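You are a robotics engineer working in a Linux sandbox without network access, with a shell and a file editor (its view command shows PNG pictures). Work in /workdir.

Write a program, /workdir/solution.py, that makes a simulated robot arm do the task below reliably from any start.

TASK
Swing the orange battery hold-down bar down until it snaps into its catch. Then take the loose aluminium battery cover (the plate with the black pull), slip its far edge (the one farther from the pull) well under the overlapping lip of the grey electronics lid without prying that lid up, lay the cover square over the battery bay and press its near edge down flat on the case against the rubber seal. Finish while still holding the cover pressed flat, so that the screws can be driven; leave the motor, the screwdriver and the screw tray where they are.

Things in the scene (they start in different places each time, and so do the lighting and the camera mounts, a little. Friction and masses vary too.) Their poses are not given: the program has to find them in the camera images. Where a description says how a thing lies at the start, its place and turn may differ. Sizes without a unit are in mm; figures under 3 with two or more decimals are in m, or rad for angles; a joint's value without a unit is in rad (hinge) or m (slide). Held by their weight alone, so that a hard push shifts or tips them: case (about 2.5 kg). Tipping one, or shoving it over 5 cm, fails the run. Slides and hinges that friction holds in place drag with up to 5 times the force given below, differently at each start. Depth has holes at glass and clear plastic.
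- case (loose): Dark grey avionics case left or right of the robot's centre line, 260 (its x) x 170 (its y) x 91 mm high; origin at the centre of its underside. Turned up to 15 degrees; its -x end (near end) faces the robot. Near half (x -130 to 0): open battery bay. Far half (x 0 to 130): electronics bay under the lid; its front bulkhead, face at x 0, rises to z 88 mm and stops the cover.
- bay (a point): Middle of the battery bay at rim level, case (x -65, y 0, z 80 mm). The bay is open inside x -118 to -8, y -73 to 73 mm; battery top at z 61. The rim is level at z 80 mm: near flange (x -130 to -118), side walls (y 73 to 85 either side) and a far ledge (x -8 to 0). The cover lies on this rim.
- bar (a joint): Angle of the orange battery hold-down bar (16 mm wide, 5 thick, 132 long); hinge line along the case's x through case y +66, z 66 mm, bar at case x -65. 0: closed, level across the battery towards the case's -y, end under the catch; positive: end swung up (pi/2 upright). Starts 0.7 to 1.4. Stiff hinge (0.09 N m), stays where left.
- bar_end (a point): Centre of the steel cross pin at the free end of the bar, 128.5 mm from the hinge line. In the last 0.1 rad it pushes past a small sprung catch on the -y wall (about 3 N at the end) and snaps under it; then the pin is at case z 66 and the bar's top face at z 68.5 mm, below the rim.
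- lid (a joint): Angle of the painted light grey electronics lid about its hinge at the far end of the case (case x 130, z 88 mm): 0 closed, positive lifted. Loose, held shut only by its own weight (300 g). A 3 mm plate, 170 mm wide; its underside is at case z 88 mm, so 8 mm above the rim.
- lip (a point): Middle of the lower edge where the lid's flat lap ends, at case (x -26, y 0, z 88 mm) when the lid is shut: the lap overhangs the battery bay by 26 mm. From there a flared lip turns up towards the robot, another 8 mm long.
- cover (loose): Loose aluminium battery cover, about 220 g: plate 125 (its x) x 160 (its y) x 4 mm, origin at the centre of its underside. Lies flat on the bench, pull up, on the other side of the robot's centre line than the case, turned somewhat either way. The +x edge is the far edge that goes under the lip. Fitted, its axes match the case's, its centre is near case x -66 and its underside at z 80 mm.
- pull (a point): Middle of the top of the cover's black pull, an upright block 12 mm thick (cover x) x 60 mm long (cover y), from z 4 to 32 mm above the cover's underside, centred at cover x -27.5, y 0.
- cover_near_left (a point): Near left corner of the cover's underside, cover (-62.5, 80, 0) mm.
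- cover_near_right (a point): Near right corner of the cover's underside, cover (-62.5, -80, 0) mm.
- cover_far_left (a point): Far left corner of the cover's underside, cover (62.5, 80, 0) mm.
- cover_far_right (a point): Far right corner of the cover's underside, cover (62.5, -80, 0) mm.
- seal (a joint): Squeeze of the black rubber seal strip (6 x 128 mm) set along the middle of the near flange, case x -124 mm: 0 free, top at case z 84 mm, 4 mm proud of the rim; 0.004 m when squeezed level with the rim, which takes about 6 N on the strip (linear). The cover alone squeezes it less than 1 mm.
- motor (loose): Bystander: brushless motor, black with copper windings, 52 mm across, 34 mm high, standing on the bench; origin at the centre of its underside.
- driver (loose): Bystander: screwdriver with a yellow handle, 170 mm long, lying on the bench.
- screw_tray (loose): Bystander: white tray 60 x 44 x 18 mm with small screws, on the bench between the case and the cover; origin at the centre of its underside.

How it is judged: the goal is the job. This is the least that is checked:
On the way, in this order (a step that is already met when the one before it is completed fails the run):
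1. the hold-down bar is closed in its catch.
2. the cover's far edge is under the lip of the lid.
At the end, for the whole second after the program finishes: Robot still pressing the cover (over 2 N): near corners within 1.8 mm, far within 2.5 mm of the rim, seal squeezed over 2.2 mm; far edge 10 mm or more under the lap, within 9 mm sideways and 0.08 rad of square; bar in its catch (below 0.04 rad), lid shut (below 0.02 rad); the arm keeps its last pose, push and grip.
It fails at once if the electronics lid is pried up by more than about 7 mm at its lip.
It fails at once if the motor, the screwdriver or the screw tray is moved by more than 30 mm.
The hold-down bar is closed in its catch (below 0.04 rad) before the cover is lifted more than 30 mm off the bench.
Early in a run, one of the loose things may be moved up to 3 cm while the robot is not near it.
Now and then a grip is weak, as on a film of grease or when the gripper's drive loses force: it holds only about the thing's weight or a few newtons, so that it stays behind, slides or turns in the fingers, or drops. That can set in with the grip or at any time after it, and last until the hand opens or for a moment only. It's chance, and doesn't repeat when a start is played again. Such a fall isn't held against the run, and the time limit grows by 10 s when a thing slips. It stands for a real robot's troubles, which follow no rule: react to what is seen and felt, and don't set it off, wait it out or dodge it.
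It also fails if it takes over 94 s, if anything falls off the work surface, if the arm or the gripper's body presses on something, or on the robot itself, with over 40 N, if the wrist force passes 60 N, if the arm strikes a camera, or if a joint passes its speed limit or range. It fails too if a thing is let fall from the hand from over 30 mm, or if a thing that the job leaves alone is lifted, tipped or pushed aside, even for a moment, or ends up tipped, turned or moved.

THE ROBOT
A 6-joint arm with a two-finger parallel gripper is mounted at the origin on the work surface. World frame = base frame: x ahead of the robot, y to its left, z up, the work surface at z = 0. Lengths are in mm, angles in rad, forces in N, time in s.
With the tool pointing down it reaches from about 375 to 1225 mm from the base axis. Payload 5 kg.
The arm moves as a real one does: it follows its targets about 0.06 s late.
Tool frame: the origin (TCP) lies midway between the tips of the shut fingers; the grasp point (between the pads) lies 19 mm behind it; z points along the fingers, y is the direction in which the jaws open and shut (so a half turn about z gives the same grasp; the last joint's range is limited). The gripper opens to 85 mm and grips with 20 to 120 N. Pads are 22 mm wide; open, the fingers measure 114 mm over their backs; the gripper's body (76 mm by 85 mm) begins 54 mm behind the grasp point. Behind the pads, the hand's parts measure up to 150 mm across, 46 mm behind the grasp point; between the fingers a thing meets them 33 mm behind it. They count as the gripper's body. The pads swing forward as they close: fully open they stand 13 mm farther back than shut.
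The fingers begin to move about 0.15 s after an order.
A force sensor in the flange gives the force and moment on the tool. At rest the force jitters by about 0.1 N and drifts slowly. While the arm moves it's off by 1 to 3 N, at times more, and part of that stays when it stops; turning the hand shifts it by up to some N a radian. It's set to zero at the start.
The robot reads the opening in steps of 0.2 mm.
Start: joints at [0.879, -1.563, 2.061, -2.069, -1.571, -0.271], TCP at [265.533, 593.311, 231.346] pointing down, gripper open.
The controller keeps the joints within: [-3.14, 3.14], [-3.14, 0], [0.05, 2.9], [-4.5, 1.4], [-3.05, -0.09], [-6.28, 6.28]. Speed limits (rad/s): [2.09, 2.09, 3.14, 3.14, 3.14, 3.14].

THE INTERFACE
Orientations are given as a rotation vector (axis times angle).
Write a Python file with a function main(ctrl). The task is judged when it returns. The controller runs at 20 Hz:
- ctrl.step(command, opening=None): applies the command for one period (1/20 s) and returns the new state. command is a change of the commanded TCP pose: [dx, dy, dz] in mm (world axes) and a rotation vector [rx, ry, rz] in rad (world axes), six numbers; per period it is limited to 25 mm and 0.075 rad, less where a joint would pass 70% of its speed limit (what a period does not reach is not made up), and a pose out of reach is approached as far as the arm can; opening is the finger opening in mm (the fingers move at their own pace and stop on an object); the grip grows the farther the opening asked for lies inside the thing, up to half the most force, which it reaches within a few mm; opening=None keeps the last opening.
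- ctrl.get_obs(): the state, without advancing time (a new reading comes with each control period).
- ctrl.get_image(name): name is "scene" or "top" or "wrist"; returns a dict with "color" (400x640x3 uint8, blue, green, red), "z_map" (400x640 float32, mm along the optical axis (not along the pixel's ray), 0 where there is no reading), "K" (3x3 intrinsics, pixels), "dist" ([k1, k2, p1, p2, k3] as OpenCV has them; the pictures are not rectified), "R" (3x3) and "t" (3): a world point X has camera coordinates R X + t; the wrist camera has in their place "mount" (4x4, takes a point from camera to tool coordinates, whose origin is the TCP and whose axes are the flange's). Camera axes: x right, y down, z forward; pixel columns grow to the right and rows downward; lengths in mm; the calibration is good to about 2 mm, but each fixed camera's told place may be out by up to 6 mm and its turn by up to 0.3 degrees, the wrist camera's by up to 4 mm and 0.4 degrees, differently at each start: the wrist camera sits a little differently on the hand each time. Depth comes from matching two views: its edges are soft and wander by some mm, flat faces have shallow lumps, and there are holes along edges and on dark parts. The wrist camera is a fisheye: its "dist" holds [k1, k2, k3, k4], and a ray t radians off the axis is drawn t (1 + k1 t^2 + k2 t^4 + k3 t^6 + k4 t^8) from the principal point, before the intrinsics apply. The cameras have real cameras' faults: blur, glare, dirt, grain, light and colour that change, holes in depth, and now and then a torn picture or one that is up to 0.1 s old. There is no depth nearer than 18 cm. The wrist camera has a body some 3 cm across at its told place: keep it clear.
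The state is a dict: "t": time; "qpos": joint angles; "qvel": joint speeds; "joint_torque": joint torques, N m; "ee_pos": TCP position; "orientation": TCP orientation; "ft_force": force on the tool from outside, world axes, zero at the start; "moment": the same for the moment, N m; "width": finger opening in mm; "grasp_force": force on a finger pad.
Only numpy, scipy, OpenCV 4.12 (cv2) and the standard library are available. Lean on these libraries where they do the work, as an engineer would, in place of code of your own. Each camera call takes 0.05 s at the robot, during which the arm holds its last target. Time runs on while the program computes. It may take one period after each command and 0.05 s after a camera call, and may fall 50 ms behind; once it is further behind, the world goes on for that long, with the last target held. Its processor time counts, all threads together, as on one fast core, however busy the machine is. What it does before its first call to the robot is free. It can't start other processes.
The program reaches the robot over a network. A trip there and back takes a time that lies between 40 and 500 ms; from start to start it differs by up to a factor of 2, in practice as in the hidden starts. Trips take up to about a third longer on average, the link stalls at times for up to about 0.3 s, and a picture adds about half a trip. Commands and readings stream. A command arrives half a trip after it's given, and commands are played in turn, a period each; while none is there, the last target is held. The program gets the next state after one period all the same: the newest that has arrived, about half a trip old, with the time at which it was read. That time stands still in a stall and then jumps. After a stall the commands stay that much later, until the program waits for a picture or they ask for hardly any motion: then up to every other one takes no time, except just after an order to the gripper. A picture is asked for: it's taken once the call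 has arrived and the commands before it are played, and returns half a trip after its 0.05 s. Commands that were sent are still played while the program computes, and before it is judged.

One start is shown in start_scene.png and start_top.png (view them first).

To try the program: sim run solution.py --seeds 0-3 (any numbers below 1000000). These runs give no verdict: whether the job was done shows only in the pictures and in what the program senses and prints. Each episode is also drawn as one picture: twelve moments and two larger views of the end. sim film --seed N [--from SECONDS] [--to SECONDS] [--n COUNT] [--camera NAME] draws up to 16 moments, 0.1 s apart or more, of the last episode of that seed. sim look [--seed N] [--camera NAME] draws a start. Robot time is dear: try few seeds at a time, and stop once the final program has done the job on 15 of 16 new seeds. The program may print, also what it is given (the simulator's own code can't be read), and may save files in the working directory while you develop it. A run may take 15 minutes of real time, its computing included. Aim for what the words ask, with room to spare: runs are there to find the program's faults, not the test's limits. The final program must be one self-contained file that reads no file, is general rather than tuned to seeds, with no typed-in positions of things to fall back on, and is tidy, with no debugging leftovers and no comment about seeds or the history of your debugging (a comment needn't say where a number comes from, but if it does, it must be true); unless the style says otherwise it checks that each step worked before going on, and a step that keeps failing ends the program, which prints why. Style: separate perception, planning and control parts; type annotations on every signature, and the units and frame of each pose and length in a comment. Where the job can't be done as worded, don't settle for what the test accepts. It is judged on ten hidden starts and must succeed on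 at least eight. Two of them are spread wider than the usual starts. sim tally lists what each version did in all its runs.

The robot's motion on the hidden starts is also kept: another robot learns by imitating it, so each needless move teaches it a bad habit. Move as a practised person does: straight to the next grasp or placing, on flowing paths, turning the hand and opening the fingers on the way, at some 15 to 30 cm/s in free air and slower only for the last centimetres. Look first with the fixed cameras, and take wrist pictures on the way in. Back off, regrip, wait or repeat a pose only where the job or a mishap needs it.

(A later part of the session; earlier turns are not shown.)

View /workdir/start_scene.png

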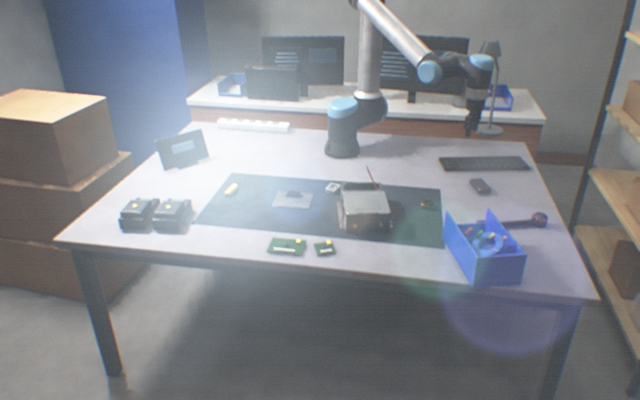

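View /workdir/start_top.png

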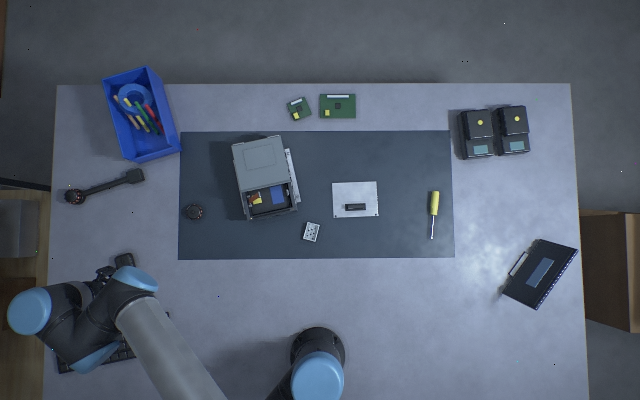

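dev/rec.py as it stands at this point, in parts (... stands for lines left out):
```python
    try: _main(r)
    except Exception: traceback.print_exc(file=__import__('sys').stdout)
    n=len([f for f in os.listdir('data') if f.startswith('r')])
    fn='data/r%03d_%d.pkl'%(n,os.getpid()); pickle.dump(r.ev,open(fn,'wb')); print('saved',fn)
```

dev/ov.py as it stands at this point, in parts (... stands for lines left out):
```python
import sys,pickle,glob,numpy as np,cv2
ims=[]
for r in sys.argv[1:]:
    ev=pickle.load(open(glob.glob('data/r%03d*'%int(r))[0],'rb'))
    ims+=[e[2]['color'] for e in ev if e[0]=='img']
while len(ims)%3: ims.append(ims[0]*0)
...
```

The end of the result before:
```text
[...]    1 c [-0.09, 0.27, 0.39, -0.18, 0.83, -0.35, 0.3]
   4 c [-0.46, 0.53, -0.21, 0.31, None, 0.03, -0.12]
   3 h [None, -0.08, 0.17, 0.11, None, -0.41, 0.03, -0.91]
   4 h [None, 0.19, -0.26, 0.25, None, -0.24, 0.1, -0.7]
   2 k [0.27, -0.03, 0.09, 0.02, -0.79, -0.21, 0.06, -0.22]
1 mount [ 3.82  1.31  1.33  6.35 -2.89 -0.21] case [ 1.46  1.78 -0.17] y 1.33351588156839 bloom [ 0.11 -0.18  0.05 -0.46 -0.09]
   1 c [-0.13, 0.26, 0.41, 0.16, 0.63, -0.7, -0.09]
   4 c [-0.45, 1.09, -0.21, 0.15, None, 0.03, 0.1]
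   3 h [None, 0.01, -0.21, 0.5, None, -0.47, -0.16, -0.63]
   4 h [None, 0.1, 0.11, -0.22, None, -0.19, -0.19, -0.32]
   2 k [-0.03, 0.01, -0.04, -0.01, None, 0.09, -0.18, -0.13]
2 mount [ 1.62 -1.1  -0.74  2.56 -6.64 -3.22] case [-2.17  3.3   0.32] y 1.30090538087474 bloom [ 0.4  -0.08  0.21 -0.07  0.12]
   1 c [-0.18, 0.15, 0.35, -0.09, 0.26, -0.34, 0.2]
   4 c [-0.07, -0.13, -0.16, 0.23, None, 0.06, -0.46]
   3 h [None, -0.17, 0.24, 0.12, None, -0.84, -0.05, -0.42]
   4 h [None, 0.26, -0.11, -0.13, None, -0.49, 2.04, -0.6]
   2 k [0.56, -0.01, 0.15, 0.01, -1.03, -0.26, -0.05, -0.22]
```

```bash
cd /workdir; cat > solution.py <<'E'
"""Close the battery hold-down bar, then fit the battery cover and hold it pressed flat.

Units: mm, rad, N, s. A pose is a 4x4 matrix that takes points of the named thing to the world
(robot base) frame, unless its comment names another frame. Throughout, `case`, `cover` and `tool`
are the world poses of the case, the cover and the TCP, and `held` is the cover's pose in the
tool frame.
"""
from __future__ import annotations

import copy
from typing import Any, Callable, NamedTuple, Optional, Sequence

import cv2
import numpy as np
from scipy.optimize import least_squares
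from scipy.spatial.transform import Rotation

Array = np.ndarray
Vector = Sequence[float]

# ==================================================================================================
# Geometry
# ==================================================================================================

# Case frame, mm.
RIM_Z = 80.0
LID_UNDERSIDE_Z, LID_TOP_Z = 88.0, 91.0
LIP_EDGE_X, LIP_EDGE_Z = -33.0, 95.0  # free edge of the flared lip
BAR_HINGE = np.array([-65.0, 66.0, 66.0])  # middle of the bar on its hinge line
BAR_HALF_THICKNESS = 2.5
FITTED_EDGE_X = -3.5  # far edge of the fitted cover

# Cover frame, mm.
COVER_HALF_X, COVER_HALF_Y, COVER_TOP_Z = 62.5, 80.0, 4.0
COVER_CORNERS = np.array([(x * COVER_HALF_X, y * COVER_HALF_Y, 0) for x in (-1, 1) for y in (-1, 1)])
PULL_X, PULL_THICKNESS = -27.5, 12.0
PULL_FOOT_Z = 5.0  # top of the flat black foot that the pull stands on

# Tool frame, mm.
PAD_HALF_WIDTH = 11.0


def make_pose(position: Vector = (0, 0, 0), turn: Vector = (0, 0, 0)) -> Array:
    """Pose from a position (mm) and a rotation vector (rad), both in the parent frame."""
    pose = np.eye(4)
    pose[:3, :3] = Rotation.from_rotvec(np.array(turn, float)).as_matrix()
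    pose[:3, 3] = position
    return pose


def transform(pose: Array, points: Array) -> Array:
    """Points (..., 3; mm) of the pose's own frame, in its parent frame."""
    return points @ pose[:3, :3].T + pose[:3, 3]


def relative(frame: Array, pose: Array) -> Array:
    """A pose expressed in another frame that has the same parent."""
    return np.linalg.solve(frame, pose)


def turn_of(pose: Array) -> Array:
    """Rotation vector (rad) of a pose, in its parent frame."""
    return Rotation.from_matrix(pose[:3, :3]).as_rotvec()


def tilt_of(pose: Array) -> float:
    """Angle (rad) between the z axes of a pose and of its parent frame."""
    return float(np.arccos(np.clip(pose[2, 2], -1, 1)))


def on_bench(pose: Array, pivot: Vector = (0, 0, 0)) -> Array:
    """The pose stood level on the bench, keeping its own point `pivot` (mm) over the same spot."""
    x, y, _ = transform(pose, np.array(pivot, float))
    heading = np.arctan2(pose[1, 0], pose[0, 0])
    return make_pose((x, y, pivot[2]), (0, 0, heading)) @ make_pose(-np.array(pivot, float))


def raised(pose: Array, height: float) -> Array:
    """The pose moved up by `height` (mm, world z)."""
    return make_pose((0, 0, height)) @ pose


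# ==================================================================================================
# Perception
# ==================================================================================================

class View:
    """One colour and depth picture, placed in the world."""

    def __init__(self, image: dict[str, Any], tool: Array, opening: float, mount_fix: Array) -> None:
        """`opening` in mm; `mount_fix` (tool frame) corrects the wrist camera's told place."""
        grey = image["color"].astype(np.float32).mean(axis=2)
        self.grey = grey * np.float32(200 / max(np.percentile(grey[100:260:2, 200:480:2], 92), 20))
        self.depth = image["z_map"]  # mm along the optical axis
        self.intrinsics = np.asarray(image["K"], float)
        self.distortion = np.asarray(image["dist"], float)
        self.on_wrist = "mount" in image
        self.clear = np.ones(grey.shape, np.uint8)  # 0 where something hides the scene
        if self.on_wrist:
            self.to_camera = np.linalg.inv(tool @ mount_fix @ image["mount"])  # world to camera
            self.hide_hand(tool, opening)
        else:
            self.to_camera = make_pose(image["t"])
            self.to_camera[:3, :3] = image["R"]

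    def project(self, points: Array) -> Array:
        """Pixels (..., 2) of world points (..., 3; mm); points behind the camera fall outside."""
        local = transform(self.to_camera, points).reshape(-1, 1, 3)
        behind = local[:, 0, 2] < 1.0
        local[behind] = (0, 0, 1)
        if self.on_wrist:
            pixels = cv2.fisheye.distortPoints(
                local[..., :2] / local[..., 2:], self.intrinsics, self.distortion)
        else:
            pixels = cv2.projectPoints(
                local, np.zeros(3), np.zeros(3), self.intrinsics, self.distortion)[0]
        pixels[behind] = -1000.0
        return pixels.reshape(*points.shape[:-1], 2)

    def cloud(self, stride: int = 2) -> Array:
        """World points (n, 3; mm) of every stride-th pixel that has a depth."""
        rows, columns = np.nonzero(self.depth[::stride, ::stride] > 0)
        if len(rows) == 0:
            return np.empty((0, 3))
        pixels = stride * np.stack([columns, rows], axis=1).astype(float)[:, None]
        undistort = cv2.fisheye.undistortPoints if self.on_wrist else cv2.undistortPoints
        rays = undistort(pixels, self.intrinsics, self.distortion)[:, 0]
        depth = self.depth[stride * rows, stride * columns][:, None]
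        return transform(np.linalg.inv(self.to_camera), np.hstack([rays * depth, depth]))

    def hide_hand(self, tool: Array, opening: float) -> None:
        """Ignore the hand's silhouette, which is drawn in pixels from the image of the TCP."""
        jaw = 0.78 * opening
        half = np.array([(0, 58), (jaw - 7, 58), (jaw - 7, -16), (jaw + 32, -16), (jaw + 36, 14),
                         (jaw + 76, 14), (0.7 * jaw + 175, 62), (0.7 * jaw + 195, 200), (0, 200)])
        for side in (-1, 1):
            corners = self.project(tool[:3, 3]) + half * (side, 1)
            cv2.fillPoly(self.clear, [corners.astype(np.int32)], 0)

    def without(self, frame: Array, low: Vector, high: Vector) -> View:
        """This view, ignoring the pixels of a box given by two corners (mm) in `frame`."""
        axes = [np.linspace(a, b, 5) for a, b in zip(low, high)]
        points = transform(frame, np.stack(np.meshgrid(*axes), axis=-1).reshape(-1, 3))
        view = copy.copy(self)
        view.clear = cv2.fillConvexPoly(
            self.clear.copy(), cv2.convexHull(self.project(points).astype(np.int32)), 0)
        return view


class Outline(NamedTuple):
    """Points along the edges of bright faces, in the frame of the thing that has them."""

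    points: Array  # (n, 3), mm
    inward: Array  # (n, 3), unit vectors across the edge, towards its bright side
    along: Array  # (n, 3), unit vectors along the edge
    side: Array  # (n,), number of the edge that a point is on


class Match(NamedTuple):
    """A thing found in a picture."""

    pose: Array  # world frame
    score: float  # how much of its model the picture bears out, 0 to 1


def outline_of(edges: Sequence[tuple[Vector, Vector]]) -> Outline:
    """Outline from the two ends (mm) of each edge; seen from above, its left is the bright side."""
    points, along, side = [], [], []
    for number, (start, end) in enumerate(np.array(edges, float)):
        length = np.linalg.norm(end - start)
        shares = np.arange(3.0, length - 2.0, 3.0) / length
        points += [start + share * (end - start) for share in shares]
        along += [(end - start) / length] * len(shares)
        side += [number] * len(shares)
    return Outline(np.array(points), np.cross((0, 0, 1), along), np.array(along), np.array(side))


def rectangle(x0: float, x1: float, y0: float, y1: float, z: float) -> list[tuple[Vector, Vector]]:
    """Edges (mm) of a level rectangle, anticlockwise if x0 < x1 and y0 < y1."""
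    corners = [(x0, y0, z), (x1, y0, z), (x1, y1, z), (x0, y1, z)]
    return list(zip(corners, corners[1:] + corners[:1]))


PLATE_EDGES = rectangle(-COVER_HALF_X, COVER_HALF_X, -COVER_HALF_Y, COVER_HALF_Y, COVER_TOP_Z)
PULL_FOOT_EDGES = rectangle(PULL_X + 12, PULL_X - 12, -36, 36, PULL_FOOT_Z)  # dark inside
LID_EDGES = rectangle(-26, 130, -85, 85, LID_TOP_Z)[:3] + [
    ((LIP_EDGE_X, 85, LIP_EDGE_Z), (LIP_EDGE_X, -85, LIP_EDGE_Z))]
CASE_FOOT_EDGES = rectangle(-100, 100, 90, 103.5, 3)[1:]  # bright flange on the camera's side
PLATE = outline_of(PLATE_EDGES)
PLATE_AND_PULL = outline_of(PLATE_EDGES + PULL_FOOT_EDGES)
CASE = outline_of(LID_EDGES + CASE_FOOT_EDGES)

WORKSPACE = make_pose((650, 0, 0))  # middle of the square of bench that the arm works over
WORKSPACE_REACH = 550.0  # its half width, mm
MIN_SCORE = 0.45  # below this a match is not believed
GOOD_SCORE = 0.75  # above this no better match is looked for

# How far a first guess may be out along (mm) and about (rad) the thing's own x, y and z.
LEVEL_DOUBT = (10.0, 10.0, 3.0, 0.005, 0.005, 0.1)
FALLEN_DOUBT = (10.0, 10.0, 3.0, 0.03, 0.03, 0.1)
MOUNT_DOUBT = (4.0, 6.0, 4.0, 0.004, 0.004, 0.004)
SLIP_DOUBT = (0.7, 3.0, 6.0, 0.06, 0.015, 0.004)


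def sample(picture: Array, pixels: Array) -> Array:
    """Interpolated values of a picture at pixels (rows, columns, 2); 0 outside it."""
    return cv2.remap(picture, pixels.astype(np.float32), None, cv2.INTER_LINEAR)


def edge_directions(view: View, frame: Array, reach: float, cell: float) -> tuple[Array, Array]:
    """Brightness slopes (at most 1) along x and y on a square grid in the xy plane of `frame`.

    reach: half width of the grid, and cell: its spacing, in mm.
    """
    count = 2 * int(reach / cell) + 1
    knots = cv2.resize(np.arange(count, dtype=np.float32)[None], (count // 4, 1))[0]
    x, y = np.meshgrid(*[(knots - count // 2) * cell] * 2)
    pixels = view.project(transform(frame, np.dstack([x, y, np.zeros_like(x)])))
    pixels = cv2.resize(pixels, (count, count))
    flat = cv2.GaussianBlur(sample(view.grey, pixels), (0, 0), 1.0)
    clear = cv2.erode(sample(view.clear, pixels), np.ones((3, 3)))
    slope_x, slope_y = (cv2.Sobel(flat, cv2.CV_32F, *axis) / 8 for axis in ((1, 0), (0, 1)))
    scale = clear / (np.hypot(slope_x, slope_y) + 6.0)
    return slope_x * scale, slope_y * scale


def stencil(points: Array, weights: Array, cell: float, margin: float) -> Array:
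    """Filter kernel (spacing `cell`, half width `margin`, mm) with weights at points (mm)."""
    half = int(margin / cell)
    kernel = np.zeros((2 * half + 1, 2 * half + 1), np.float32)
    index = np.rint(points[:, :2] / cell).astype(int) + half
    np.add.at(kernel, (index[:, 1], index[:, 0]), weights)
    return kernel


def best_placing(frame: Array, cell: float, margin: float, headings: Array,
                 scores_at: Callable[[float], Array]) -> Match:
    """Best pose on a grid (spacing `cell`, mm) about `frame`, `margin` mm clear of its border."""
    best = Match(frame, -np.inf)
    border = int(margin / cell)
    for heading in headings:
        scores = scores_at(heading)[border:-border, border:-border]
        _, score, _, peak = cv2.minMaxLoc(scores)
        if score > best.score:
            x, y = (np.array(peak) - len(scores) // 2) * cell
            best = Match(frame @ make_pose((x, y, 0), (0, 0, heading)), score)
    return best


def best_of(matches: Sequence[Match]) -> Match:
    """The match with the highest score."""
    return max(matches, key=lambda match: match.score)


def search_outline(view: View, outline: Outline, guess: Array, reach: float, swing: float,
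                   cell: float) -> Match:
    """Slide (by `reach`, in steps of `cell`, mm) and turn (by `swing`, rad) an outline to match."""
    centre = (outline.points.min(axis=0) + outline.points.max(axis=0)) / 2 * (1, 1, 0)
    points = outline.points - centre
    margin = np.linalg.norm(points[:, :2], axis=1).max() + 2 * cell
    frame = guess @ make_pose(centre)
    level = np.round(points[:, 2] / 10 + 0.2)
    layers = []
    for on in (level == value for value in np.unique(level)):
        plane = frame @ make_pose((0, 0, points[on, 2].mean()))
        layers.append((on, edge_directions(view, plane, reach + margin, cell)))

    def scores_at(heading: float) -> Array:
        turn = make_pose(turn=(0, 0, heading))
        turned, inward = transform(turn, points), transform(turn, outline.inward) / len(points)
        return sum(cv2.filter2D(slopes[axis], -1, stencil(turned[on], inward[on, axis], cell, margin))
                   for on, slopes in layers for axis in (0, 1))

    headings = np.linspace(-swing, swing, 2 * int(np.ceil(swing * margin / cell / 2.5)) + 1)
    best = best_placing(frame, cell, margin, headings, scores_at)
    return Match(best.pose @ make_pose(-centre), best.score)


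def find_edges(view: View, outline: Outline, pose: Array,
               span: int) -> tuple[Array, Array, Array, Array]:
    """Look up to `span` pixels across each point of the outline for its edge.

    Returns the edge pixels, the unit normals there, which were found and which were in sight.
    """
    pixels = view.project(transform(pose, outline.points))
    along = view.project(transform(pose, outline.points + outline.along)) - pixels
    inward = view.project(transform(pose, outline.points + outline.inward)) - pixels
    along /= np.linalg.norm(along, axis=1, keepdims=True) + 1e-9
    normals = along[:, ::-1] * (1, -1)
    normals *= np.sign(np.sum(normals * inward, axis=1, keepdims=True))
    offsets = np.arange(-span - 1.0, span + 1.1, 0.5)
    tracks = pixels[:, None] + offsets[:, None] * normals[:, None]
    profiles = sum(sample(view.grey, tracks + k * along[:, None]) for k in (-1, 0, 1)) / 3
    slopes = cv2.GaussianBlur(profiles[:, 2:] - profiles[:, :-2], (5, 1), 1.0)
    peak = slopes[:, 1:-1].argmax(axis=1) + 1
    before, top, after = (slopes[np.arange(len(peak)), peak + k] for k in (-1, 0, 1))
    shift = offsets[peak + 1] + 0.25 * (after - before) / np.maximum(2 * top - before - after, 1e-3)
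    in_sight = sample(view.clear, tracks).min(axis=1) > 0
    found = in_sight & (top > 5.0) & (top >= np.maximum(before, after))
    return pixels + shift[:, None] * normals, normals, found, in_sight


def fit_outline(view: View, outline: Outline, guess: Array, doubt: Vector) -> Match:
    """Fit an outline to the picture's edges, allowing for bright faces looking a little large."""
    centre = outline.points.mean(axis=0)
    change = np.zeros(7)  # of the pose, in units of the doubt, and of the bloom

    def pose_after(change: Array) -> Array:
        step = change[:6] * doubt
        return guess @ make_pose(centre + step[:3], step[3:]) @ make_pose(-centre)

    def misses(change: Array) -> Array:
        pixels = view.project(transform(pose_after(change), outline.points[found]))
        bloom = 0.15 + 0.3 * change[6]  # pixels
        return np.sum((pixels - edges[found]) * normals[found], axis=1) - bloom

    def residuals(change: Array) -> Array:
        miss = misses(change)
        return np.r_[miss / np.sqrt(1 + (miss / tolerance) ** 2), change]

    for span, tolerance in ((6, 4.0), (4, 1.5), (2, 0.8)):  # pixels
        edges, normals, found, in_sight = find_edges(view, outline, pose_after(change), span)
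        if found.sum() < 25:
            return Match(guess, 0.0)
        change = least_squares(residuals, change, method="lm", max_nfev=60, ftol=1e-3).x
    close = np.abs(misses(change)) < 1.0
    sides_seen = np.sum(np.bincount(outline.side[found][close], minlength=1) >= 6)
    return Match(pose_after(change), close.sum() / in_sight.sum() if sides_seen >= 3 else 0.0)


def survey_case(view: View) -> Match:
    """Rough pose of the case, from the block it makes in the top camera's heights."""
    cell, margin = 8.0, 200.0  # mm
    count = 2 * int((WORKSPACE_REACH + margin) / cell) + 1
    points = view.cloud() - WORKSPACE[:3, 3]
    bins = (np.arange(count + 1) - count / 2) * cell
    votes = np.histogram2d(points[:, 1], points[:, 0], (bins, bins),
                           weights=np.where(np.abs(points[:, 2] - RIM_Z) < 32, 1, -1))[0]
    as_high = np.sign(cv2.GaussianBlur(votes, (0, 0), 0.7)).astype(np.float32)
    x, y = np.meshgrid(np.arange(-156, 157, 4.0), np.arange(-112, 113, 4.0))  # case frame, mm
    inside = ((np.abs(x) < 130) & (np.abs(y) < 85)).ravel()
    weights = np.where(inside, 0.5 / inside.sum(), -0.5 / (~inside).sum())
    footprint = np.stack([x.ravel(), y.ravel(), np.zeros(x.size)], axis=1)

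    def scores_at(heading: float) -> Array:
        turned = transform(make_pose(turn=(0, 0, heading)), footprint)
        return cv2.filter2D(as_high, -1, stencil(turned, weights, cell, margin))

    return best_placing(WORKSPACE, cell, margin, np.arange(-0.6, 0.61, 0.05), scores_at)


def survey_cover(view: View, case: Array) -> Match:
    """Rough pose of the cover on the bench, from the top camera."""
    view = view.without(case, (-135, -90, 0), (135, 90, LID_TOP_Z))
    rough = search_outline(view, PLATE_AND_PULL, WORKSPACE, WORKSPACE_REACH, np.pi / 2, 6.0)
    return search_outline(view, PLATE_AND_PULL, rough.pose, 12.0, 0.12, 3.0)


def locate_case(view: View, guess: Array) -> Match:
    """Pose of the case near a guess, from a wrist picture."""
    rough = search_outline(view, CASE, guess, 55.0, 0.2, 3.0)
    match = best_of([fit_outline(view, CASE, start, LEVEL_DOUBT) for start in (guess, rough.pose)])
    return Match(on_bench(match.pose, (LIP_EDGE_X, 40, LID_TOP_Z)), match.score)


def measure_bar(view: View, case: Array) -> Optional[float]:
    """Angle (rad) of the hold-down bar from the depth of its top face, if there is any."""
    points = transform(np.linalg.inv(case), view.cloud()) - BAR_HINGE
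    radius = np.hypot(points[:, 1], points[:, 2])
    angle = np.arctan2(points[:, 2], -points[:, 1])
    on_bar = ((np.abs(points[:, 0]) < 7) & (radius > 45) & (radius < 120)
              & (points[:, 2] > -1) & (angle < 1.7))
    if on_bar.sum() < 15:
        return None
    return float(np.percentile(angle[on_bar] - BAR_HALF_THICKNESS / radius[on_bar], 70))


def shows_pull(view: View, cover: Array) -> bool:
    """Whether the picture is darker where the pull should be than on the plate beside it."""
    pull = np.linspace((PULL_X, -22, 18), (PULL_X, 22, 18), 12)
    plate = np.linspace((10, -50, COVER_TOP_Z), (10, 50, COVER_TOP_Z), 12)
    pixels = view.project(transform(cover, np.stack([pull, plate])))
    on_pull, on_plate = np.median(sample(view.grey, pixels), axis=1)
    return bool(on_pull < 0.85 * on_plate)


def locate_cover(view: View, guess: Array, reach: float = 60.0, swing: float = 0.5,
                 doubt: Vector = LEVEL_DOUBT) -> Match:
    """Pose of the cover within `reach` (mm) and `swing` (rad) of a guess, in the guess's plane."""
    rough = search_outline(view, PLATE_AND_PULL, guess, reach, swing, 4.0)
    rough = search_outline(view, PLATE_AND_PULL, rough.pose, 6.0, 0.06, 2.0)
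    match = fit_outline(view, PLATE, rough.pose, doubt)
    return match if shows_pull(view, match.pose) else Match(match.pose, 0.0)


def raised_faces(view: View, guess: Array) -> list[Array]:
    """For each large flat face above the bench near a guess, the pose of a cover with that face."""
    points = view.cloud(3)
    points = points[(np.linalg.norm(points - guess[:3, 3], axis=1) < 280)
                    & (points[:, 2] > 8) & (points[:, 2] < 170)]
    random = np.random.default_rng(0)
    poses = []
    while len(points) > 200 and len(poses) < 5:
        a, b, c = points[random.integers(len(points), size=(3, 300))]
        normals = np.cross(b - a, c - a)
        normals /= np.linalg.norm(normals, axis=1, keepdims=True) + 1e-9
        inliers = np.abs(normals @ points.T - np.sum(normals * a, axis=1)[:, None]) < 2.0
        on_face = inliers[np.argmax(inliers.sum(axis=1) * (np.abs(normals[:, 2]) > 0.45))]
        if on_face.sum() < 150:
            break
        centre = points[on_face].mean(axis=0)
        normal = np.linalg.svd(points[on_face] - centre, full_matrices=False)[2][2]
        lean = Rotation.align_vectors([normal * np.sign(normal[2])], [(0, 0, 1)])[0].as_rotvec()
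        poses.append(make_pose(centre, lean) @ make_pose((0, 0, -COVER_TOP_Z), turn_of(guess)))
        points = points[~on_face]
    return poses


def beside_lid(view: View, case: Array, cover: Array) -> View:
    """The view, ignoring the lid if the cover is low enough to be partly behind it."""
    if cover[2, 3] > LID_UNDERSIDE_Z:
        return view
    return view.without(case, (LIP_EDGE_X - 5, -87, LID_UNDERSIDE_Z), (132, 87, LIP_EDGE_Z))


def locate_fallen_cover(view: View, case: Array, guess: Array) -> Match:
    """Pose of a cover that came down near a guess: on the bench, on something or leaning."""
    guess = on_bench(guess)
    matches = [locate_cover(beside_lid(view, case, face), face, 90.0, 1.3, FALLEN_DOUBT)
               for face in raised_faces(view, guess)]
    flat = locate_cover(beside_lid(view, case, guess), guess, 170.0, 1.3)
    best = best_of([flat] + matches)
    if tilt_of(best.pose) < 0.03 and abs(best.pose[2, 3]) < 6.0:
        return Match(on_bench(best.pose), best.score)
    return best


def locate_gripped_cover(view: View, expected: Array) -> Match:
    """Pose of a cover that has just been gripped, as a wrist camera that is a little out sees it."""
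    rough = search_outline(view, PLATE_AND_PULL, expected, 12.0, 0.0, 1.5)
    return fit_outline(view, PLATE_AND_PULL, rough.pose, MOUNT_DOUBT)


def locate_held_cover(view: View, expected: Array) -> Match:
    """Pose of the cover in the hand, where it may have sunk or turned between the pads."""
    match = fit_outline(view, PLATE_AND_PULL, expected, SLIP_DOUBT)
    if match.score >= GOOD_SCORE:
        return match
    pads = np.array([PULL_X, 0, 20.0])  # cover frame, mm
    slips = [expected @ make_pose(pads - (0, 0, sink), (roll, 0, 0)) @ make_pose(-pads)
             for sink in np.arange(0, 25, 4.0) for roll in np.arange(-0.3, 0.31, 0.1)]
    roughs = sorted((search_outline(view, PLATE_AND_PULL, slip, 6.0, 0.0, 3.0) for slip in slips),
                    key=lambda rough: -rough.score)
    return best_of([match] + [fit_outline(view, PLATE_AND_PULL, rough.pose, SLIP_DOUBT)
                              for rough in roughs[:3]])


# ==================================================================================================
# Planning
# ==================================================================================================

PERIOD = 0.05  # s
FREE_SPEED = 280.0  # mm/s
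ACCELERATION = 700.0  # mm/s^2
TURN_RADIUS = 280.0  # mm of path that a radian of turning counts for
INNER_REACH = 410.0  # mm from the base axis that passing moves keep outside

PUSH_RADIUS = 105.0  # mm from the hinge line to where the fingertips push the bar
LOOK_LEAN = 0.45  # rad that the hand leans over to look at the bar and meet it
PRELOAD = 0.45  # mm that a press is ordered past its stop, which the arm gives way to

APPROACH_OPENING = 42.0  # mm
LOOSE_OPENING = 20.0  # mm
# A grip of about 20 N: the pull slides in the pads before a knock can overload the wrist.
GRIP_OPENING = PULL_THICKNESS - 0.8  # mm
# The fingertips all but touch the pull's foot, so they can press on it directly.
GRIP_HEIGHT = PULL_FOOT_Z + 0.4  # mm of the TCP above the cover's underside

# Underside of the cover's far edge in the case frame, mm.
CARRY_Z = 116.0  # crossing the side of the case
HOVER_X, HOVER_Z = -52.0, 99.0  # for the last look, short of the lip
ENTRY_Z = RIM_Z + 1.4  # sliding in
ENTRY_TILT = 0.05  # rad that the near edge is raised meanwhile, to clear the seal

# Tool axes in the case or cover frame: pointing down, jaws along x, camera on the +y side.
HAND_DOWN = make_pose(turn=np.pi * np.array([1, 1, 0]) / np.sqrt(2))


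class Waypoint(NamedTuple):
    """A corner or the end of a move."""

    pose: Array  # of the TCP, world frame
    speed: float  # mm/s on the way to it
    blend: float = 0.0  # mm before and after it over which the corner is rounded
    opening: Optional[float] = None  # mm, ordered on the way to it


def trajectory(start: Array, waypoints: Sequence[Waypoint]) -> list[tuple[Array, Optional[float]]]:
    """TCP pose and finger order (mm) for each period of one flowing move, from rest to rest."""
    poses = [start] + [waypoint.pose for waypoint in waypoints]
    nodes = np.array([np.r_[p[:3, 3], TURN_RADIUS * turn_of(p @ np.linalg.inv(start))] for p in poses])
    lengths = np.linalg.norm(np.diff(nodes, axis=0), axis=1) + 1e-9
    directions = np.diff(nodes, axis=0) / lengths[:, None]
    knots = np.r_[0, np.cumsum(lengths)]
    along = np.linspace(0, knots[-1], int(knots[-1] / 0.5) + 5)
    leg = np.minimum(np.searchsorted(knots, along, side="right") - 1, len(waypoints) - 1)
    path = nodes[leg] + (along - knots[leg])[:, None] * directions[leg]
    limit = np.array([waypoint.speed for waypoint in waypoints], float)[leg]

    # Round each corner with a parabola, and slow down as much as its bend needs.
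    for i, waypoint in enumerate(waypoints[:-1]):
        blend = max(min(waypoint.blend, 0.9 * lengths[i], 0.9 * lengths[i + 1]), 1e-3)
        bend = directions[i + 1] - directions[i]
        depth = np.maximum(blend - np.abs(along - knots[i + 1]), 0)
        path += (depth ** 2 / (4 * blend))[:, None] * bend
        fastest = np.sqrt(2 * ACCELERATION * max(blend, 1.0) / (np.linalg.norm(bend) + 1e-9))
        limit[depth > 0] = np.minimum(limit[depth > 0], fastest)

    # The fastest speeds within the limits and the acceleration, lightly smoothed in time.
    steps = np.linalg.norm(np.diff(path, axis=0), axis=1) + 1e-9
    gain = 2 * ACCELERATION * np.r_[0, np.cumsum(steps)]
    squared = np.minimum.accumulate(np.r_[0, limit[1:-1] ** 2, 0] - gain) + gain
    squared = np.minimum.accumulate((squared + gain)[::-1])[::-1] - gain
    speed = np.sqrt(np.maximum(squared, 0))
    times = np.r_[0, np.cumsum(2 * steps / (speed[:-1] + speed[1:] + 1e-9))]
    ticks = np.arange(-1, np.ceil(times[-1] / PERIOD) + 3) * PERIOD
    index = np.convolve(np.interp(ticks, times, np.arange(len(path))), np.ones(3) / 3, "valid")
    samples = np.stack([np.interp(index, np.arange(len(path)), column) for column in path.T], axis=1)
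    attitude = make_pose(turn=turn_of(start))
    return [(make_pose(s[:3], s[3:] / TURN_RADIUS) @ attitude, waypoints[leg[int(i)]].opening)
            for s, i in zip(samples, index)]


def hand_pose(frame: Array, position: Vector, lean: float = 0.0) -> Array:
    """TCP pose at a position (mm) in `frame`, the fingertips leaning (rad) towards its -y."""
    return frame @ make_pose(position, (-lean, 0, 0)) @ HAND_DOWN


def within_reach(tool: Array) -> Array:
    """The TCP pose, moved out from the base axis if it is too near it."""
    moved = tool.copy()
    moved[:2, 3] *= max(1.0, INNER_REACH / np.linalg.norm(tool[:2, 3]))
    return moved


def plan_to_bar(case: Array, tool: Array) -> list[Waypoint]:
    """Shut the fingers on the way to a stop behind the bar, with the whole case in sight."""
    goal = hand_pose(case, (BAR_HINGE[0], 85, 225), LOOK_LEAN)
    if tool[2, 3] < 200.0:
        passing = raised(tool, 200.0 - tool[2, 3])
    else:
        line = np.linspace(tool[:3, 3], goal[:3, 3], 11)[1:-1]
        nearest = np.argmin(np.linalg.norm(line[:, :2], axis=1))
        turn = (nearest + 1) / 10 * turn_of(goal @ np.linalg.inv(tool))
        passing = within_reach(make_pose(line[nearest], turn) @ make_pose(turn=turn_of(tool)))
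    return [Waypoint(passing, FREE_SPEED, 80.0, 0.0), Waypoint(goal, FREE_SPEED)]


def bar_push_pose(case: Array, angle: float, lean: float, gap: float = 0.0) -> Array:
    """TCP pose with the shut fingertips `gap` mm off the top face of the bar at `angle` (rad)."""
    along = np.array([0, -np.cos(angle), np.sin(angle)])
    normal = np.array([0, np.sin(angle), np.cos(angle)])
    standoff = BAR_HALF_THICKNESS + PAD_HALF_WIDTH * abs(np.sin(angle - lean)) + gap
    return hand_pose(case, BAR_HINGE + PUSH_RADIUS * along + standoff * normal, lean)


def plan_bar_sweep(case: Array, angle: float) -> list[Waypoint]:
    """Meet the bar at `angle` (rad) and follow its arc into the catch, righting the hand."""
    catch = 0.12  # rad, just before the bar's end meets the catch
    start = max(angle, 0.25)
    lean = min(LOOK_LEAN, 0.5 * start)
    path = [Waypoint(bar_push_pose(case, start, lean, gap=14.0), FREE_SPEED, 25.0)]
    for a in np.linspace(start, catch, int(start / 0.12) + 1)[1:]:
        path.append(Waypoint(bar_push_pose(case, a, lean * (a - catch) / (start - catch)), 150.0, 6.0))
    return path + [Waypoint(bar_push_pose(case, 0.0, 0.0, gap=-PRELOAD), 40.0)]


def plan_to_cover(cover: Array, tool: Array) -> list[Waypoint]:
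    """Rise out of the battery bay and cross to a stop above the pull, opening the fingers."""
    return [Waypoint(raised(tool, LIP_EDGE_Z - tool[2, 3]), FREE_SPEED),
            Waypoint(raised(tool, 145.0 - tool[2, 3]), FREE_SPEED, 45.0, APPROACH_OPENING),
            Waypoint(hand_pose(cover, (PULL_X, 0, 115)), FREE_SPEED, opening=APPROACH_OPENING)]


def plan_search(near: Array, tool: Array, height: float) -> list[Waypoint]:
    """Rise to `height` (mm, world z) with open fingers, to look down on a cover's likely pose."""
    goal = within_reach(hand_pose(on_bench(near), (-10, -35, height)))
    path = [Waypoint(goal, FREE_SPEED, opening=APPROACH_OPENING)]
    if tool[2, 3] < 140.0:
        path.insert(0, Waypoint(raised(tool, 150.0 - tool[2, 3]), FREE_SPEED, 25.0, APPROACH_OPENING))
    return path


def plan_grasp(cover: Array, clearance: float) -> list[Waypoint]:
    """Come down with the jaws either side of the pull, to `clearance` mm short of the full depth."""
    depth = GRIP_HEIGHT + clearance
    return [Waypoint(hand_pose(cover, (PULL_X, 0, 62)), FREE_SPEED, 25.0, APPROACH_OPENING),
            Waypoint(hand_pose(cover, (PULL_X, 0, depth + 14)), 200.0),
            Waypoint(hand_pose(cover, (PULL_X, 0, depth)), 80.0)]


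def full_grip(held: Array) -> Array:
    """The cover's pose in the tool frame, gripped square and deep at the same place on the pull."""
    along_pull = np.linalg.inv(held)[1, 3]  # mm, cover frame
    return np.linalg.inv(hand_pose(np.eye(4), (PULL_X, along_pull, GRIP_HEIGHT)))


def carry_pose(case: Array, held: Array, edge: Vector, tilt: float) -> Array:
    """TCP pose that puts the middle of the cover's far edge at `edge` (mm, case frame).

    tilt: rad that the near edge is raised.
    """
    return case @ make_pose(edge, (0, tilt, 0)) @ make_pose((-COVER_HALF_X, 0, 0)) @ np.linalg.inv(held)


def plan_carry(case: Array, held: Array, tool: Array) -> list[Waypoint]:
    """Lift the cover over the side of the case and bring it to a stop short of the lip."""
    aside = relative(case, tool @ held)[1, 3]  # mm, case frame
    gate_y = np.clip(0.8 * aside, -190.0, 190.0)  # mm, case frame: just clear of the case's side
    run_up = max(abs(aside) - 190.0, 0.0)  # mm of free bench over which the cover can climb
    lift = max(CARRY_Z - 0.6 * run_up, 55.0) - transform(tool @ held, COVER_CORNERS)[:, 2].min()
    gate = carry_pose(case, held, (HOVER_X, gate_y, CARRY_Z), ENTRY_TILT)
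    return [Waypoint(raised(tool, lift), 220.0, 45.0 if run_up > 20 else 15.0),
            Waypoint(within_reach(gate), 250.0, 55.0),
            Waypoint(carry_pose(case, held, (HOVER_X, 0, HOVER_Z), ENTRY_TILT), 250.0)]


def plan_set_down(case: Array, held: Array) -> list[Waypoint]:
    """Lower the cover slowly onto the rim, short of the lip."""
    return [Waypoint(carry_pose(case, held, (LIP_EDGE_X - 8, 0, ENTRY_Z), ENTRY_TILT), 15.0)]


def plan_tuck(case: Array, held: Array, tool: Array, gap: float) -> list[Waypoint]:
    """Dip the far edge to the slot, slide it under the lap and lay the cover down.

    gap: mm that the cover is left above the rim; below 0 it is pressed onto it.
    """
    edge_x = transform(relative(case, tool @ held), COVER_CORNERS[2:])[:, 0].mean()
    if is_under_lip(case, tool @ held):
        entry = Waypoint(carry_pose(case, held, (min(edge_x, -8.0), 0, ENTRY_Z), ENTRY_TILT), 30.0)
    else:
        entry = Waypoint(carry_pose(case, held, (HOVER_X + 3, 0, ENTRY_Z), ENTRY_TILT), 80.0, 9.0)
    return [entry,
            Waypoint(carry_pose(case, held, (FITTED_EDGE_X, 0, ENTRY_Z), ENTRY_TILT), 50.0, 2.0),
            Waypoint(carry_pose(case, held, (FITTED_EDGE_X, 0, RIM_Z + gap + 1.2), 0.0), 30.0, 0.5),
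            Waypoint(carry_pose(case, held, (FITTED_EDGE_X, 0, RIM_Z + gap), 0.0), 8.0)]


def is_under_lip(case: Array, cover: Array) -> bool:
    """Whether the cover lies on the rim with a far corner under the lid, so it cannot be lifted."""
    corners = transform(relative(case, cover), COVER_CORNERS[2:])
    return bool(abs(corners[:, 1].mean()) < 60 and corners[:, 0].max() > LIP_EDGE_X - 3
                and abs(corners[:, 2].mean() - RIM_Z) < 6)


# ==================================================================================================
# Control
# ==================================================================================================

ATTEMPTS = 3  # of a picture or of the bar
COVER_ATTEMPTS = 5
KNOCK_FORCE = 30.0  # N of unexpected force that stops a move
PRESS_FORCE = 16.0  # N between the cover and the case, about twice what squeezes the seal flat
PRESS_RANGE = (11.0, 27.0)  # N
ARM_STIFFNESS = 20.0  # N/mm against a hard stop


class Mishap(Exception):
    """A step went wrong and may be tried again; the message says how."""


class JobFailed(Exception):
    """The job cannot be finished; the message says why."""


class Robot:
    """The arm, the gripper and the cameras."""

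    def __init__(self, ctrl: Any) -> None:
        self.ctrl = ctrl
        self.state = ctrl.get_obs()
        self.target = self.tool  # TCP pose last ordered
        self.force_zero = np.zeros(3)  # N, world axes
        self.mount_fix = np.eye(4)  # tool frame: from the wrist camera's told place to its real one

    @property
    def tool(self) -> Array:
        """TCP pose in the newest reading."""
        return make_pose(self.state["ee_pos"], self.state["orientation"])

    @property
    def force(self) -> Array:
        """Force (N, world axes) on the tool since the last `tare`."""
        return self.state["ft_force"] - self.force_zero

    def tare(self) -> None:
        """Count forces from the present reading."""
        self.force_zero = np.array(self.state["ft_force"])

    def step(self, pose: Array, opening: Optional[float] = None) -> None:
        """Order a TCP pose and a finger opening (mm) for one period."""
        command = np.r_[pose[:3, 3] - self.target[:3, 3], turn_of(pose @ np.linalg.inv(self.target))]
        self.state = self.ctrl.step(command, opening)
        self.target = pose

    def hold(self, seconds: float, opening: Optional[float] = None) -> None:
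        """Keep the arm still, with an order (mm) to the fingers."""
        for _ in range(round(seconds / PERIOD)):
            self.step(self.target, opening)

    def wait_for(self, condition: Callable[[], bool], seconds: float) -> bool:
        """Keep the arm still until the readings meet a condition; False if they do not in time."""
        for _ in range(round(seconds / PERIOD)):
            if condition():
                return True
            self.step(self.target)
        return condition()

    def move(self, waypoints: Sequence[Waypoint], *checks: Callable[[], None]) -> None:
        """Make one flowing move; if a check raises a Mishap on the way, brake and pass it on."""
        for pose, opening in trajectory(self.target, waypoints):
            stride = pose[:3, 3] - self.target[:3, 3]  # mm per period, world axes
            self.step(pose, opening)
            try:
                for check in checks:
                    check()
            except Mishap:
                periods = int(np.linalg.norm(stride) / (2 * ACCELERATION * PERIOD ** 2))
                for share in np.linspace(1, 0, periods + 2)[1:-1]:
                    self.step(make_pose(share * stride) @ self.target)
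                raise

    def look(self, camera: str = "wrist") -> View:
        """Take a picture once the arm has come to rest; this also brings the readings up to date."""
        if camera == "wrist":
            self.hold(0.1)
        image = self.ctrl.get_image(camera)
        self.state = self.ctrl.get_obs()
        return View(image, self.tool, self.state["width"], self.mount_fix)

    def find(self, locate: Callable[[View], Match], camera: str = "wrist") -> tuple[Match, View]:
        """Take pictures until one gives a believable match; returns the last try."""
        for _ in range(ATTEMPTS):
            view = self.look(camera)
            match = locate(view)
            if match.score >= MIN_SCORE:
                break
        return match, view

    def check_no_knock(self, limit: float = KNOCK_FORCE) -> None:
        """Raise a Mishap if the tool meets more than `limit` (N)."""
        if np.linalg.norm(self.force) > limit:
            raise Mishap(f"the tool met {np.linalg.norm(self.force):.0f} N")

    def check_holding(self) -> None:
        """Raise a Mishap if there is nothing between the pads."""
        if self.state["grasp_force"] < 0.2 and self.state["width"] < PULL_THICKNESS - 0.6:
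            raise Mishap("the cover is not between the fingers")


def survey(robot: Robot) -> tuple[Array, Array]:
    """Rough poses of the case and the cover, from the top camera."""
    for _ in range(ATTEMPTS):
        view = robot.look("top")
        case = survey_case(view)
        cover = survey_cover(view, case.pose)
        if min(case.score, cover.score) >= MIN_SCORE:
            break
    if case.score < MIN_SCORE:
        raise JobFailed("the top camera does not show the case")
    return case.pose, cover.pose


def close_bar(robot: Robot, case: Array) -> Array:
    """Push the bar into its catch and feel it reach its stop; returns the case's measured pose."""
    closed_z = BAR_HINGE[2] + BAR_HALF_THICKNESS  # mm, world frame
    for _ in range(ATTEMPTS):
        robot.move(plan_to_bar(case, robot.target))
        match, view = robot.find(lambda view: locate_case(view, case))
        if match.score < MIN_SCORE:
            print("The wrist camera does not show the case where the top camera did.")
            case = robot.find(survey_case, "top")[0].pose
            continue
        case = match.pose
        angle = measure_bar(view, case)
        robot.tare()
        try:
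            robot.move(plan_bar_sweep(case, 1.45 if angle is None else angle), robot.check_no_knock)
            if robot.wait_for(lambda: robot.tool[2, 3] < closed_z + 0.8 and robot.force[2] > 3.0, 1.5):
                return case
            print("The bar was not felt at its stop.")
        except Mishap as mishap:
            print(f"Closing the bar: {mishap}.")
    raise JobFailed("the hold-down bar does not close")


def approach_cover(robot: Robot, case: Array, guess: Array) -> Array:
    """Go from the bar to the cover; returns the cover's measured pose."""
    robot.move(plan_to_cover(guess, robot.target))
    match = locate_cover(robot.look(), guess)
    if match.score >= MIN_SCORE:
        return on_bench(match.pose)
    print("The cover is not where the top camera showed it.")
    return search_for_cover(robot, case, guess)


def search_for_cover(robot: Robot, case: Array, near: Array) -> Array:
    """Look for the cover around a pose, then from higher up, then with the top camera."""
    for attempt, height in enumerate((170.0, 260.0, 170.0)):  # mm, world z of the TCP
        if attempt == 2:
            robot.move(plan_search(case, robot.target, 260.0))
            near = survey_cover(robot.look("top"), case).pose
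        robot.move(plan_search(near, robot.target, height))
        match = locate_fallen_cover(robot.look(), case, near)
        if match.score >= MIN_SCORE + 0.1:
            return match.pose
    raise JobFailed("the cover cannot be found with its pull up")


def grasp_cover(robot: Robot, case: Array, cover: Array) -> Array:
    """Grip the pull; returns `held`."""
    flat_on_bench = cover[2, 3] == 0.0
    robot.move(plan_grasp(cover, 0.0 if flat_on_bench else 4.0))
    robot.hold(0.35, GRIP_OPENING)
    view = beside_lid(robot.look(), case, cover)
    if not robot.wait_for(lambda: robot.state["grasp_force"] > 8.0, 0.5):
        raise Mishap("the fingers have no firm grip on the pull")
    held = relative(robot.tool, cover)
    if not flat_on_bench:
        match = locate_held_cover(view, cover)
        return relative(robot.tool, match.pose) if match.score >= MIN_SCORE else held

    # The bench and the jaws fix the cover in the hand, all but its place along the pull,
    # so the rest of what the picture shows amiss is the error of the camera's mount.
    match = locate_gripped_cover(view, robot.tool @ full_grip(held))
    if match.score < MIN_SCORE:
        return full_grip(held)
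    seen = relative(robot.tool, match.pose)
    robot.mount_fix = full_grip(seen) @ np.linalg.inv(seen) @ robot.mount_fix
    return full_grip(seen)


def slip_between(held: Array, other: Array) -> float:
    """Largest distance (mm) between the cover's corners in two of its poses in the tool frame."""
    return float(np.linalg.norm(transform(held, COVER_CORNERS) - transform(other, COVER_CORNERS),
                                axis=1).max())


def carry_cover(robot: Robot, case: Array, held: Array) -> tuple[Array, Array]:
    """Bring the cover to the lip; returns `case` and `held` as measured there in one picture."""
    robot.move(plan_carry(case, held, robot.target), robot.check_holding)

    def locate(view: View) -> Match:
        robot.check_holding()
        return locate_held_cover(view, robot.tool @ held)

    cover, view = robot.find(locate)
    robot.tare()
    margin = np.array([COVER_HALF_X + 1, COVER_HALF_Y + 1, 0])  # mm, cover frame
    match = locate_case(view.without(cover.pose, -margin, margin + (0, 0, COVER_TOP_Z)), case)
    if match.score >= MIN_SCORE:
        case = match.pose
    else:
        print("The lid is hard to see; keeping the case's pose from the bar.")
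    if cover.score < MIN_SCORE:
        robot.move(plan_set_down(case, held), lambda: robot.check_no_knock(6.0))
        raise Mishap("the cover's pose in the hand is unclear")
    seen = relative(robot.tool, cover.pose)
    if slip_between(seen, held) > 2.0:
        print(f"The cover has slipped {slip_between(seen, held):.0f} mm in the fingers.")
        return case, seen
    return case, held


def tuck_cover(robot: Robot, case: Array, held: Array) -> Array:
    """Slide the cover under the lip and lay it on the rim; returns `held`."""
    checks = robot.check_holding, robot.check_no_knock
    if slip_between(held, full_grip(held)) < 2.0:
        robot.move(plan_tuck(case, held, robot.target, -PRELOAD), *checks)
        return held

    # A shallow or skewed grip cannot press the cover flat: lay it down and take the pull afresh.
    robot.move(plan_tuck(case, held, robot.target, 1.5), *checks)
    held = full_grip(held)
    robot.hold(0.25, LOOSE_OPENING)
    robot.move([Waypoint(carry_pose(case, held, (FITTED_EDGE_X, 0, RIM_Z), 0.0), 40.0)],
               robot.check_no_knock)
    robot.hold(0.3, GRIP_OPENING)
    robot.move([Waypoint(raised(robot.target, -PRELOAD), 8.0)])
    return held


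def press_cover(robot: Robot, case: Array, held: Array) -> None:
    """Trim the push on the cover, then check by sight and by height that it is fitted."""
    for _ in range(8):
        view = robot.look()
        robot.check_holding()
        if PRESS_RANGE[0] < robot.force[2] < PRESS_RANGE[1]:
            break
        trim = np.clip((robot.force[2] - PRESS_FORCE) / ARM_STIFFNESS, -0.6, 0.8)  # mm, upwards
        robot.move([Waypoint(raised(robot.target, trim), 8.0)])
    else:
        raise Mishap(f"the push on the cover stays at {robot.force[2]:.0f} N")

    cover = robot.tool @ held
    match = locate_held_cover(beside_lid(view, case, cover), cover)
    if match.score >= MIN_SCORE and slip_between(relative(robot.tool, match.pose), held) > 3.0:
        cover = match.pose
    fitted = relative(case, cover)
    edge_x, aside, _ = transform(fitted, np.array([COVER_HALF_X, 0, 0]))  # mm, case frame
    proud = transform(fitted, COVER_CORNERS)[:, 2].max() - RIM_Z  # mm
    report = (f"far edge at case x {edge_x:.1f} mm, {aside:.1f} mm aside, highest corner "
              f"{proud:.1f} mm above the rim, pressed with {robot.force[2]:.0f} N")
    if edge_x < -9.0 or abs(aside) > 5.0 or proud > 1.5:
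        raise Mishap(f"the cover is not seated ({report})")
    print(f"Cover fitted: {report}.")


def fit_cover(robot: Robot, case: Array, cover: Array) -> None:
    """Take the cover and fit it; after a mishap, find it again and go on from where it lies."""
    for attempts_left in reversed(range(COVER_ATTEMPTS)):
        held = None
        try:
            held = grasp_cover(robot, case, cover)
            if is_under_lip(case, cover):
                robot.tare()
            else:
                case, held = carry_cover(robot, case, held)
            held = tuck_cover(robot, case, held)
            press_cover(robot, case, held)
            return
        except Mishap as mishap:
            print(f"Fitting the cover: {mishap}.")
            if attempts_left:
                near = cover if held is None else robot.tool @ held
                robot.hold(0.25, APPROACH_OPENING)
                cover = search_for_cover(robot, case, near)
    raise JobFailed("the cover could not be fitted")


def main(ctrl: Any) -> None:
    """Do the job, and return still pressing the cover."""
    robot = Robot(ctrl)
    try:
        case, cover = survey(robot)
        case = close_bar(robot, case)
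        fit_cover(robot, case, approach_cover(robot, case, cover))
    except JobFailed as failure:
        print(f"Stopped: {failure}.")
E
cat > dev/rec.py <<'E'

_main=main
def _wrap(name):
    f=globals()[name]
    def g(*a,**k):
        r=f(*a,**k)
        if isinstance(r,Match):
            extra=''
            if name in('locate_held_cover','locate_gripped_cover'):
                e=relative(a[1],r.pose); extra=' d %s %s slip %.1f'%(e[:3,3].round(1),turn_of(e).round(3),slip_between(a[1],r.pose))
                print(' ',name,'%.2f'%r.score,extra)
            else: print(' ',name,'%.2f'%r.score,r.pose[:3,3].round(1),turn_of(r.pose).round(3))
        else: print(' ',name,r)
        return r
    globals()[name]=g
for _n in 'survey_case survey_cover locate_case measure_bar locate_cover locate_fallen_cover locate_gripped_cover locate_held_cover'.split(): _wrap(_n)
FAULT=None
def main(ctrl):
    import pickle,os,traceback,sys
    np.set_printoptions(suppress=True)
    fn='data/r%03d_%d.pkl'%(len([f for f in os.listdir('data') if f.startswith('r')]),os.getpid()); fh=open(fn,'wb'); print('log',fn)
    def put(e): pickle.dump(e,fh); fh.flush()
    class R:
        def get_obs(s):
            o=ctrl.get_obs(); put(('obs',o)); return o
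        def step(s,c,opening=None):
            if FAULT: opening=FAULT(ctrl,c,opening)
            o=ctrl.step(c,opening); put(('step',np.array(c),opening,o)); return o
        def get_image(s,n):
            im=ctrl.get_image(n); put(('img',n,im,ctrl.get_obs())); return im
    try: _main(R())
    except Exception: traceback.print_exc(file=sys.stdout)
E
cat > dev/ld.py <<'E'
import pickle,glob
def load(r):
    f=open(glob.glob('data/r%03d*'%int(r))[0],'rb');ev=[]
    while True:
        try: e=pickle.load(f)
        except Exception: break
        if isinstance(e,list): return e
        ev.append(e)
    return ev
E
sed -i "s#^ev=pickle.*#from ld import load; ev=load(sys.argv[1])#" dev/tr.py; sed -i "s#    ev=pickle.*#    from ld import load; ev=load(r)#" dev/ov.py
cat > dev/t2.py <<'E'
import sys,time; sys.path.insert(0,'.'); sys.path.insert(0,'dev')
from solution import *
from ld import load
np.set_printoptions(precision=3,suppress=True,linewidth=200)
for r in map(int,sys.argv[1:]):
    I=[(e[2],make_pose(e[3]['ee_pos'],e[3]['orientation']),e[3]['width']) for e in load(r) if e[0]=='img']
    V=lambda i,f=np.eye(4):View(*I[i],f)
    def pr(n,m,ref=None):
        p=m.pose if ref is None else relative(ref,m.pose)
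        global t; print(r,n,'%.2f'%m.score,p[:3,3].round(1),turn_of(p),'%.2fs'%(time.process_time()-t)); t=time.process_time()
    t=time.process_time()
    c=survey_case(V(0));pr('sc',c);k=survey_cover(V(0),c.pose);pr('sk',k);c=locate_case(V(1),c.pose);pr('c',c);print(measure_bar(V(1),c.pose))
    k2=locate_fallen_cover(V(2),c.pose,k.pose);pr('kf',k2)
    k=locate_cover(V(2),k.pose);pr('k',k)
    held=relative(I[3][1],on_bench(k.pose)); held=np.linalg.inv(hand_pose(np.eye(4),(PULL_X,0,I[3][1][2,3])))
    m=locate_gripped_cover(V(3),I[3][1]@held);pr('g',m,I[3][1]@held)
    held=held@make_pose((0,relative(I[3][1]@held,m.pose)[1,3],0)); fix=held@np.linalg.inv(relative(I[3][1],m.pose))
    m=locate_held_cover(V(4,fix),I[4][1]@held);pr('h',m,I[4][1]@held)
    for s,ro in((5,0),(12,.1),(20,-.2)):
        pr('h%d'%s,locate_held_cover(V(4,fix),I[4][1]@held@make_pose((0,0,s),(ro,0,0))),I[4][1]@held)
    mg=np.array([63.5,81,0]);c=locate_case(V(4,fix).without(m.pose,-mg,mg+(0,0,4)),c.pose);pr('c',c)
    m=locate_held_cover(beside_lid(V(5,fix),c.pose,I[5][1]@held),I[5][1]@held);pr('f',m,I[5][1]@held);pr('f/case',m,c.pose)
E
python3 dev/t2.py 0 1 2
```

```text
0 sc 0.79 [554. 216.   0.] [ 0.    0.   -0.25] 0.19s
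0 sk 0.88 [ 590. -192.    0.] [0.    0.    0.464] 0.34s
0 c 0.89 [545.8 206.    0. ] [ 0.     0.    -0.246] 0.15s
1.3250759854036567
0 kf 1.00 [ 590.8 -211.9    0. ] [0.    0.    0.488] 0.13s
0 k 1.00 [ 590.8 -211.9    4.3] [-0.004  0.     0.488] 0.05s
0 g 0.98 [1.  0.8 3.6] [-0.002  0.002  0.002] 0.02s
0 h 0.95 [ 0.3 -0.6 -0.9] [-0.002  0.007 -0.001] 0.02s
0 h5 0.95 [ 0.3 -0.6 -0.8] [-0.002  0.007 -0.001] 0.02s
0 h12 0.94 [ 0.2 -0.6 -0.8] [-0.004  0.007 -0.001] 0.18s
0 h20 0.94 [ 0.2 -0.6 -0.8] [-0.004  0.007 -0.001] 0.18s
0 c 0.80 [543.4 205.9   0. ] [ 0.     0.    -0.251] 0.15s
0 f 1.00 [ 0.1 -0.3 -0.3] [ 0.017  0.003 -0.001] 0.02s
0 f/case 1.00 [-64.1   0.4  79.4] [0.017 0.001 0.001] 0.00s
1 sc 0.83 [ 530. -264.    0.] [0.   0.   0.25] 0.13s
1 sk 0.86 [587.  131.6   0. ] [ 0.     0.    -0.131] 0.29s
1 c 0.87 [ 531.  -273.6    0. ] [0.    0.    0.241] 0.15s
1.0120792446815863
1 kf 1.00 [611.7 108.5   0. ] [ 0.    0.   -0.13] 0.27s
1 k 1.00 [611.7 108.5   1.4] [-0.001  0.001 -0.13 ] 0.07s
1 g 0.95 [-3.   1.1  2.5] [-0.001 -0.001  0.001] 0.03s
1 h 0.89 [ 0.5 -0.  -1.3] [-0.005  0.001  0.   ] 0.02s
1 h5 0.90 [ 0.5 -0.  -1.3] [-0.005  0.002  0.   ] 0.03s
1 h12 0.87 [ 0.4 -0.1 -1.5] [-0.005 -0.002  0.   ] 0.23s
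1 h20 0.90 [ 0.4 -0.  -1.2] [-0.009  0.    -0.   ] 0.24s
1 c 0.70 [ 532.6 -271.6   -0. ] [0.    0.    0.235] 0.21s
1 f 0.87 [-0.3  0.2 -1.8] [-0.003 -0.    -0.001] 0.03s
1 f/case 0.87 [-65.5  -1.4  77.9] [-0.005 -0.001  0.001] 0.00s
2 sc 0.80 [570. 192.   0.] [ 0.   0.  -0.2] 0.18s
2 sk 0.84 [ 521.7 -249.9    0. ] [ 0.     0.    -0.322] 0.35s
2 c 0.93 [559.9 181.    0. ] [ 0.    0.   -0.21] 0.15s
1.0687477238482743
2 kf 1.00 [ 527.8 -244.6    0. ] [ 0.     0.    -0.308] 0.22s
2 k 1.00 [ 527.8 -244.6    0.8] [-0.002  0.002 -0.308] 0.05s
2 g 0.94 [ 0.6 -0.6  0.6] [-0.001  0.002 -0.003] 0.02s
2 h 0.89 [ 0.4 -0.3 -0.1] [-0.002  0.007  0.002] 0.02s
2 h5 0.89 [ 0.4 -0.3 -0. ] [-0.002  0.007  0.002] 0.02s
2 h12 0.90 [ 0.4 -0.3  0. ] [-0.001  0.007  0.002] 0.02s
2 h20 0.90 [ 0.3 -0.3  0.3] [-0.006  0.005  0.001] 0.02s
2 c 0.80 [556.9 181.3   0. ] [ 0.     0.    -0.213] 0.15s
2 f 0.90 [ 0.3 -0.1  0.4] [-0.     0.003  0.001] 0.02s
2 f/case 0.90 [-63.5   0.1  80.2] [ 0.     0.002 -0.002] 0.00s
```

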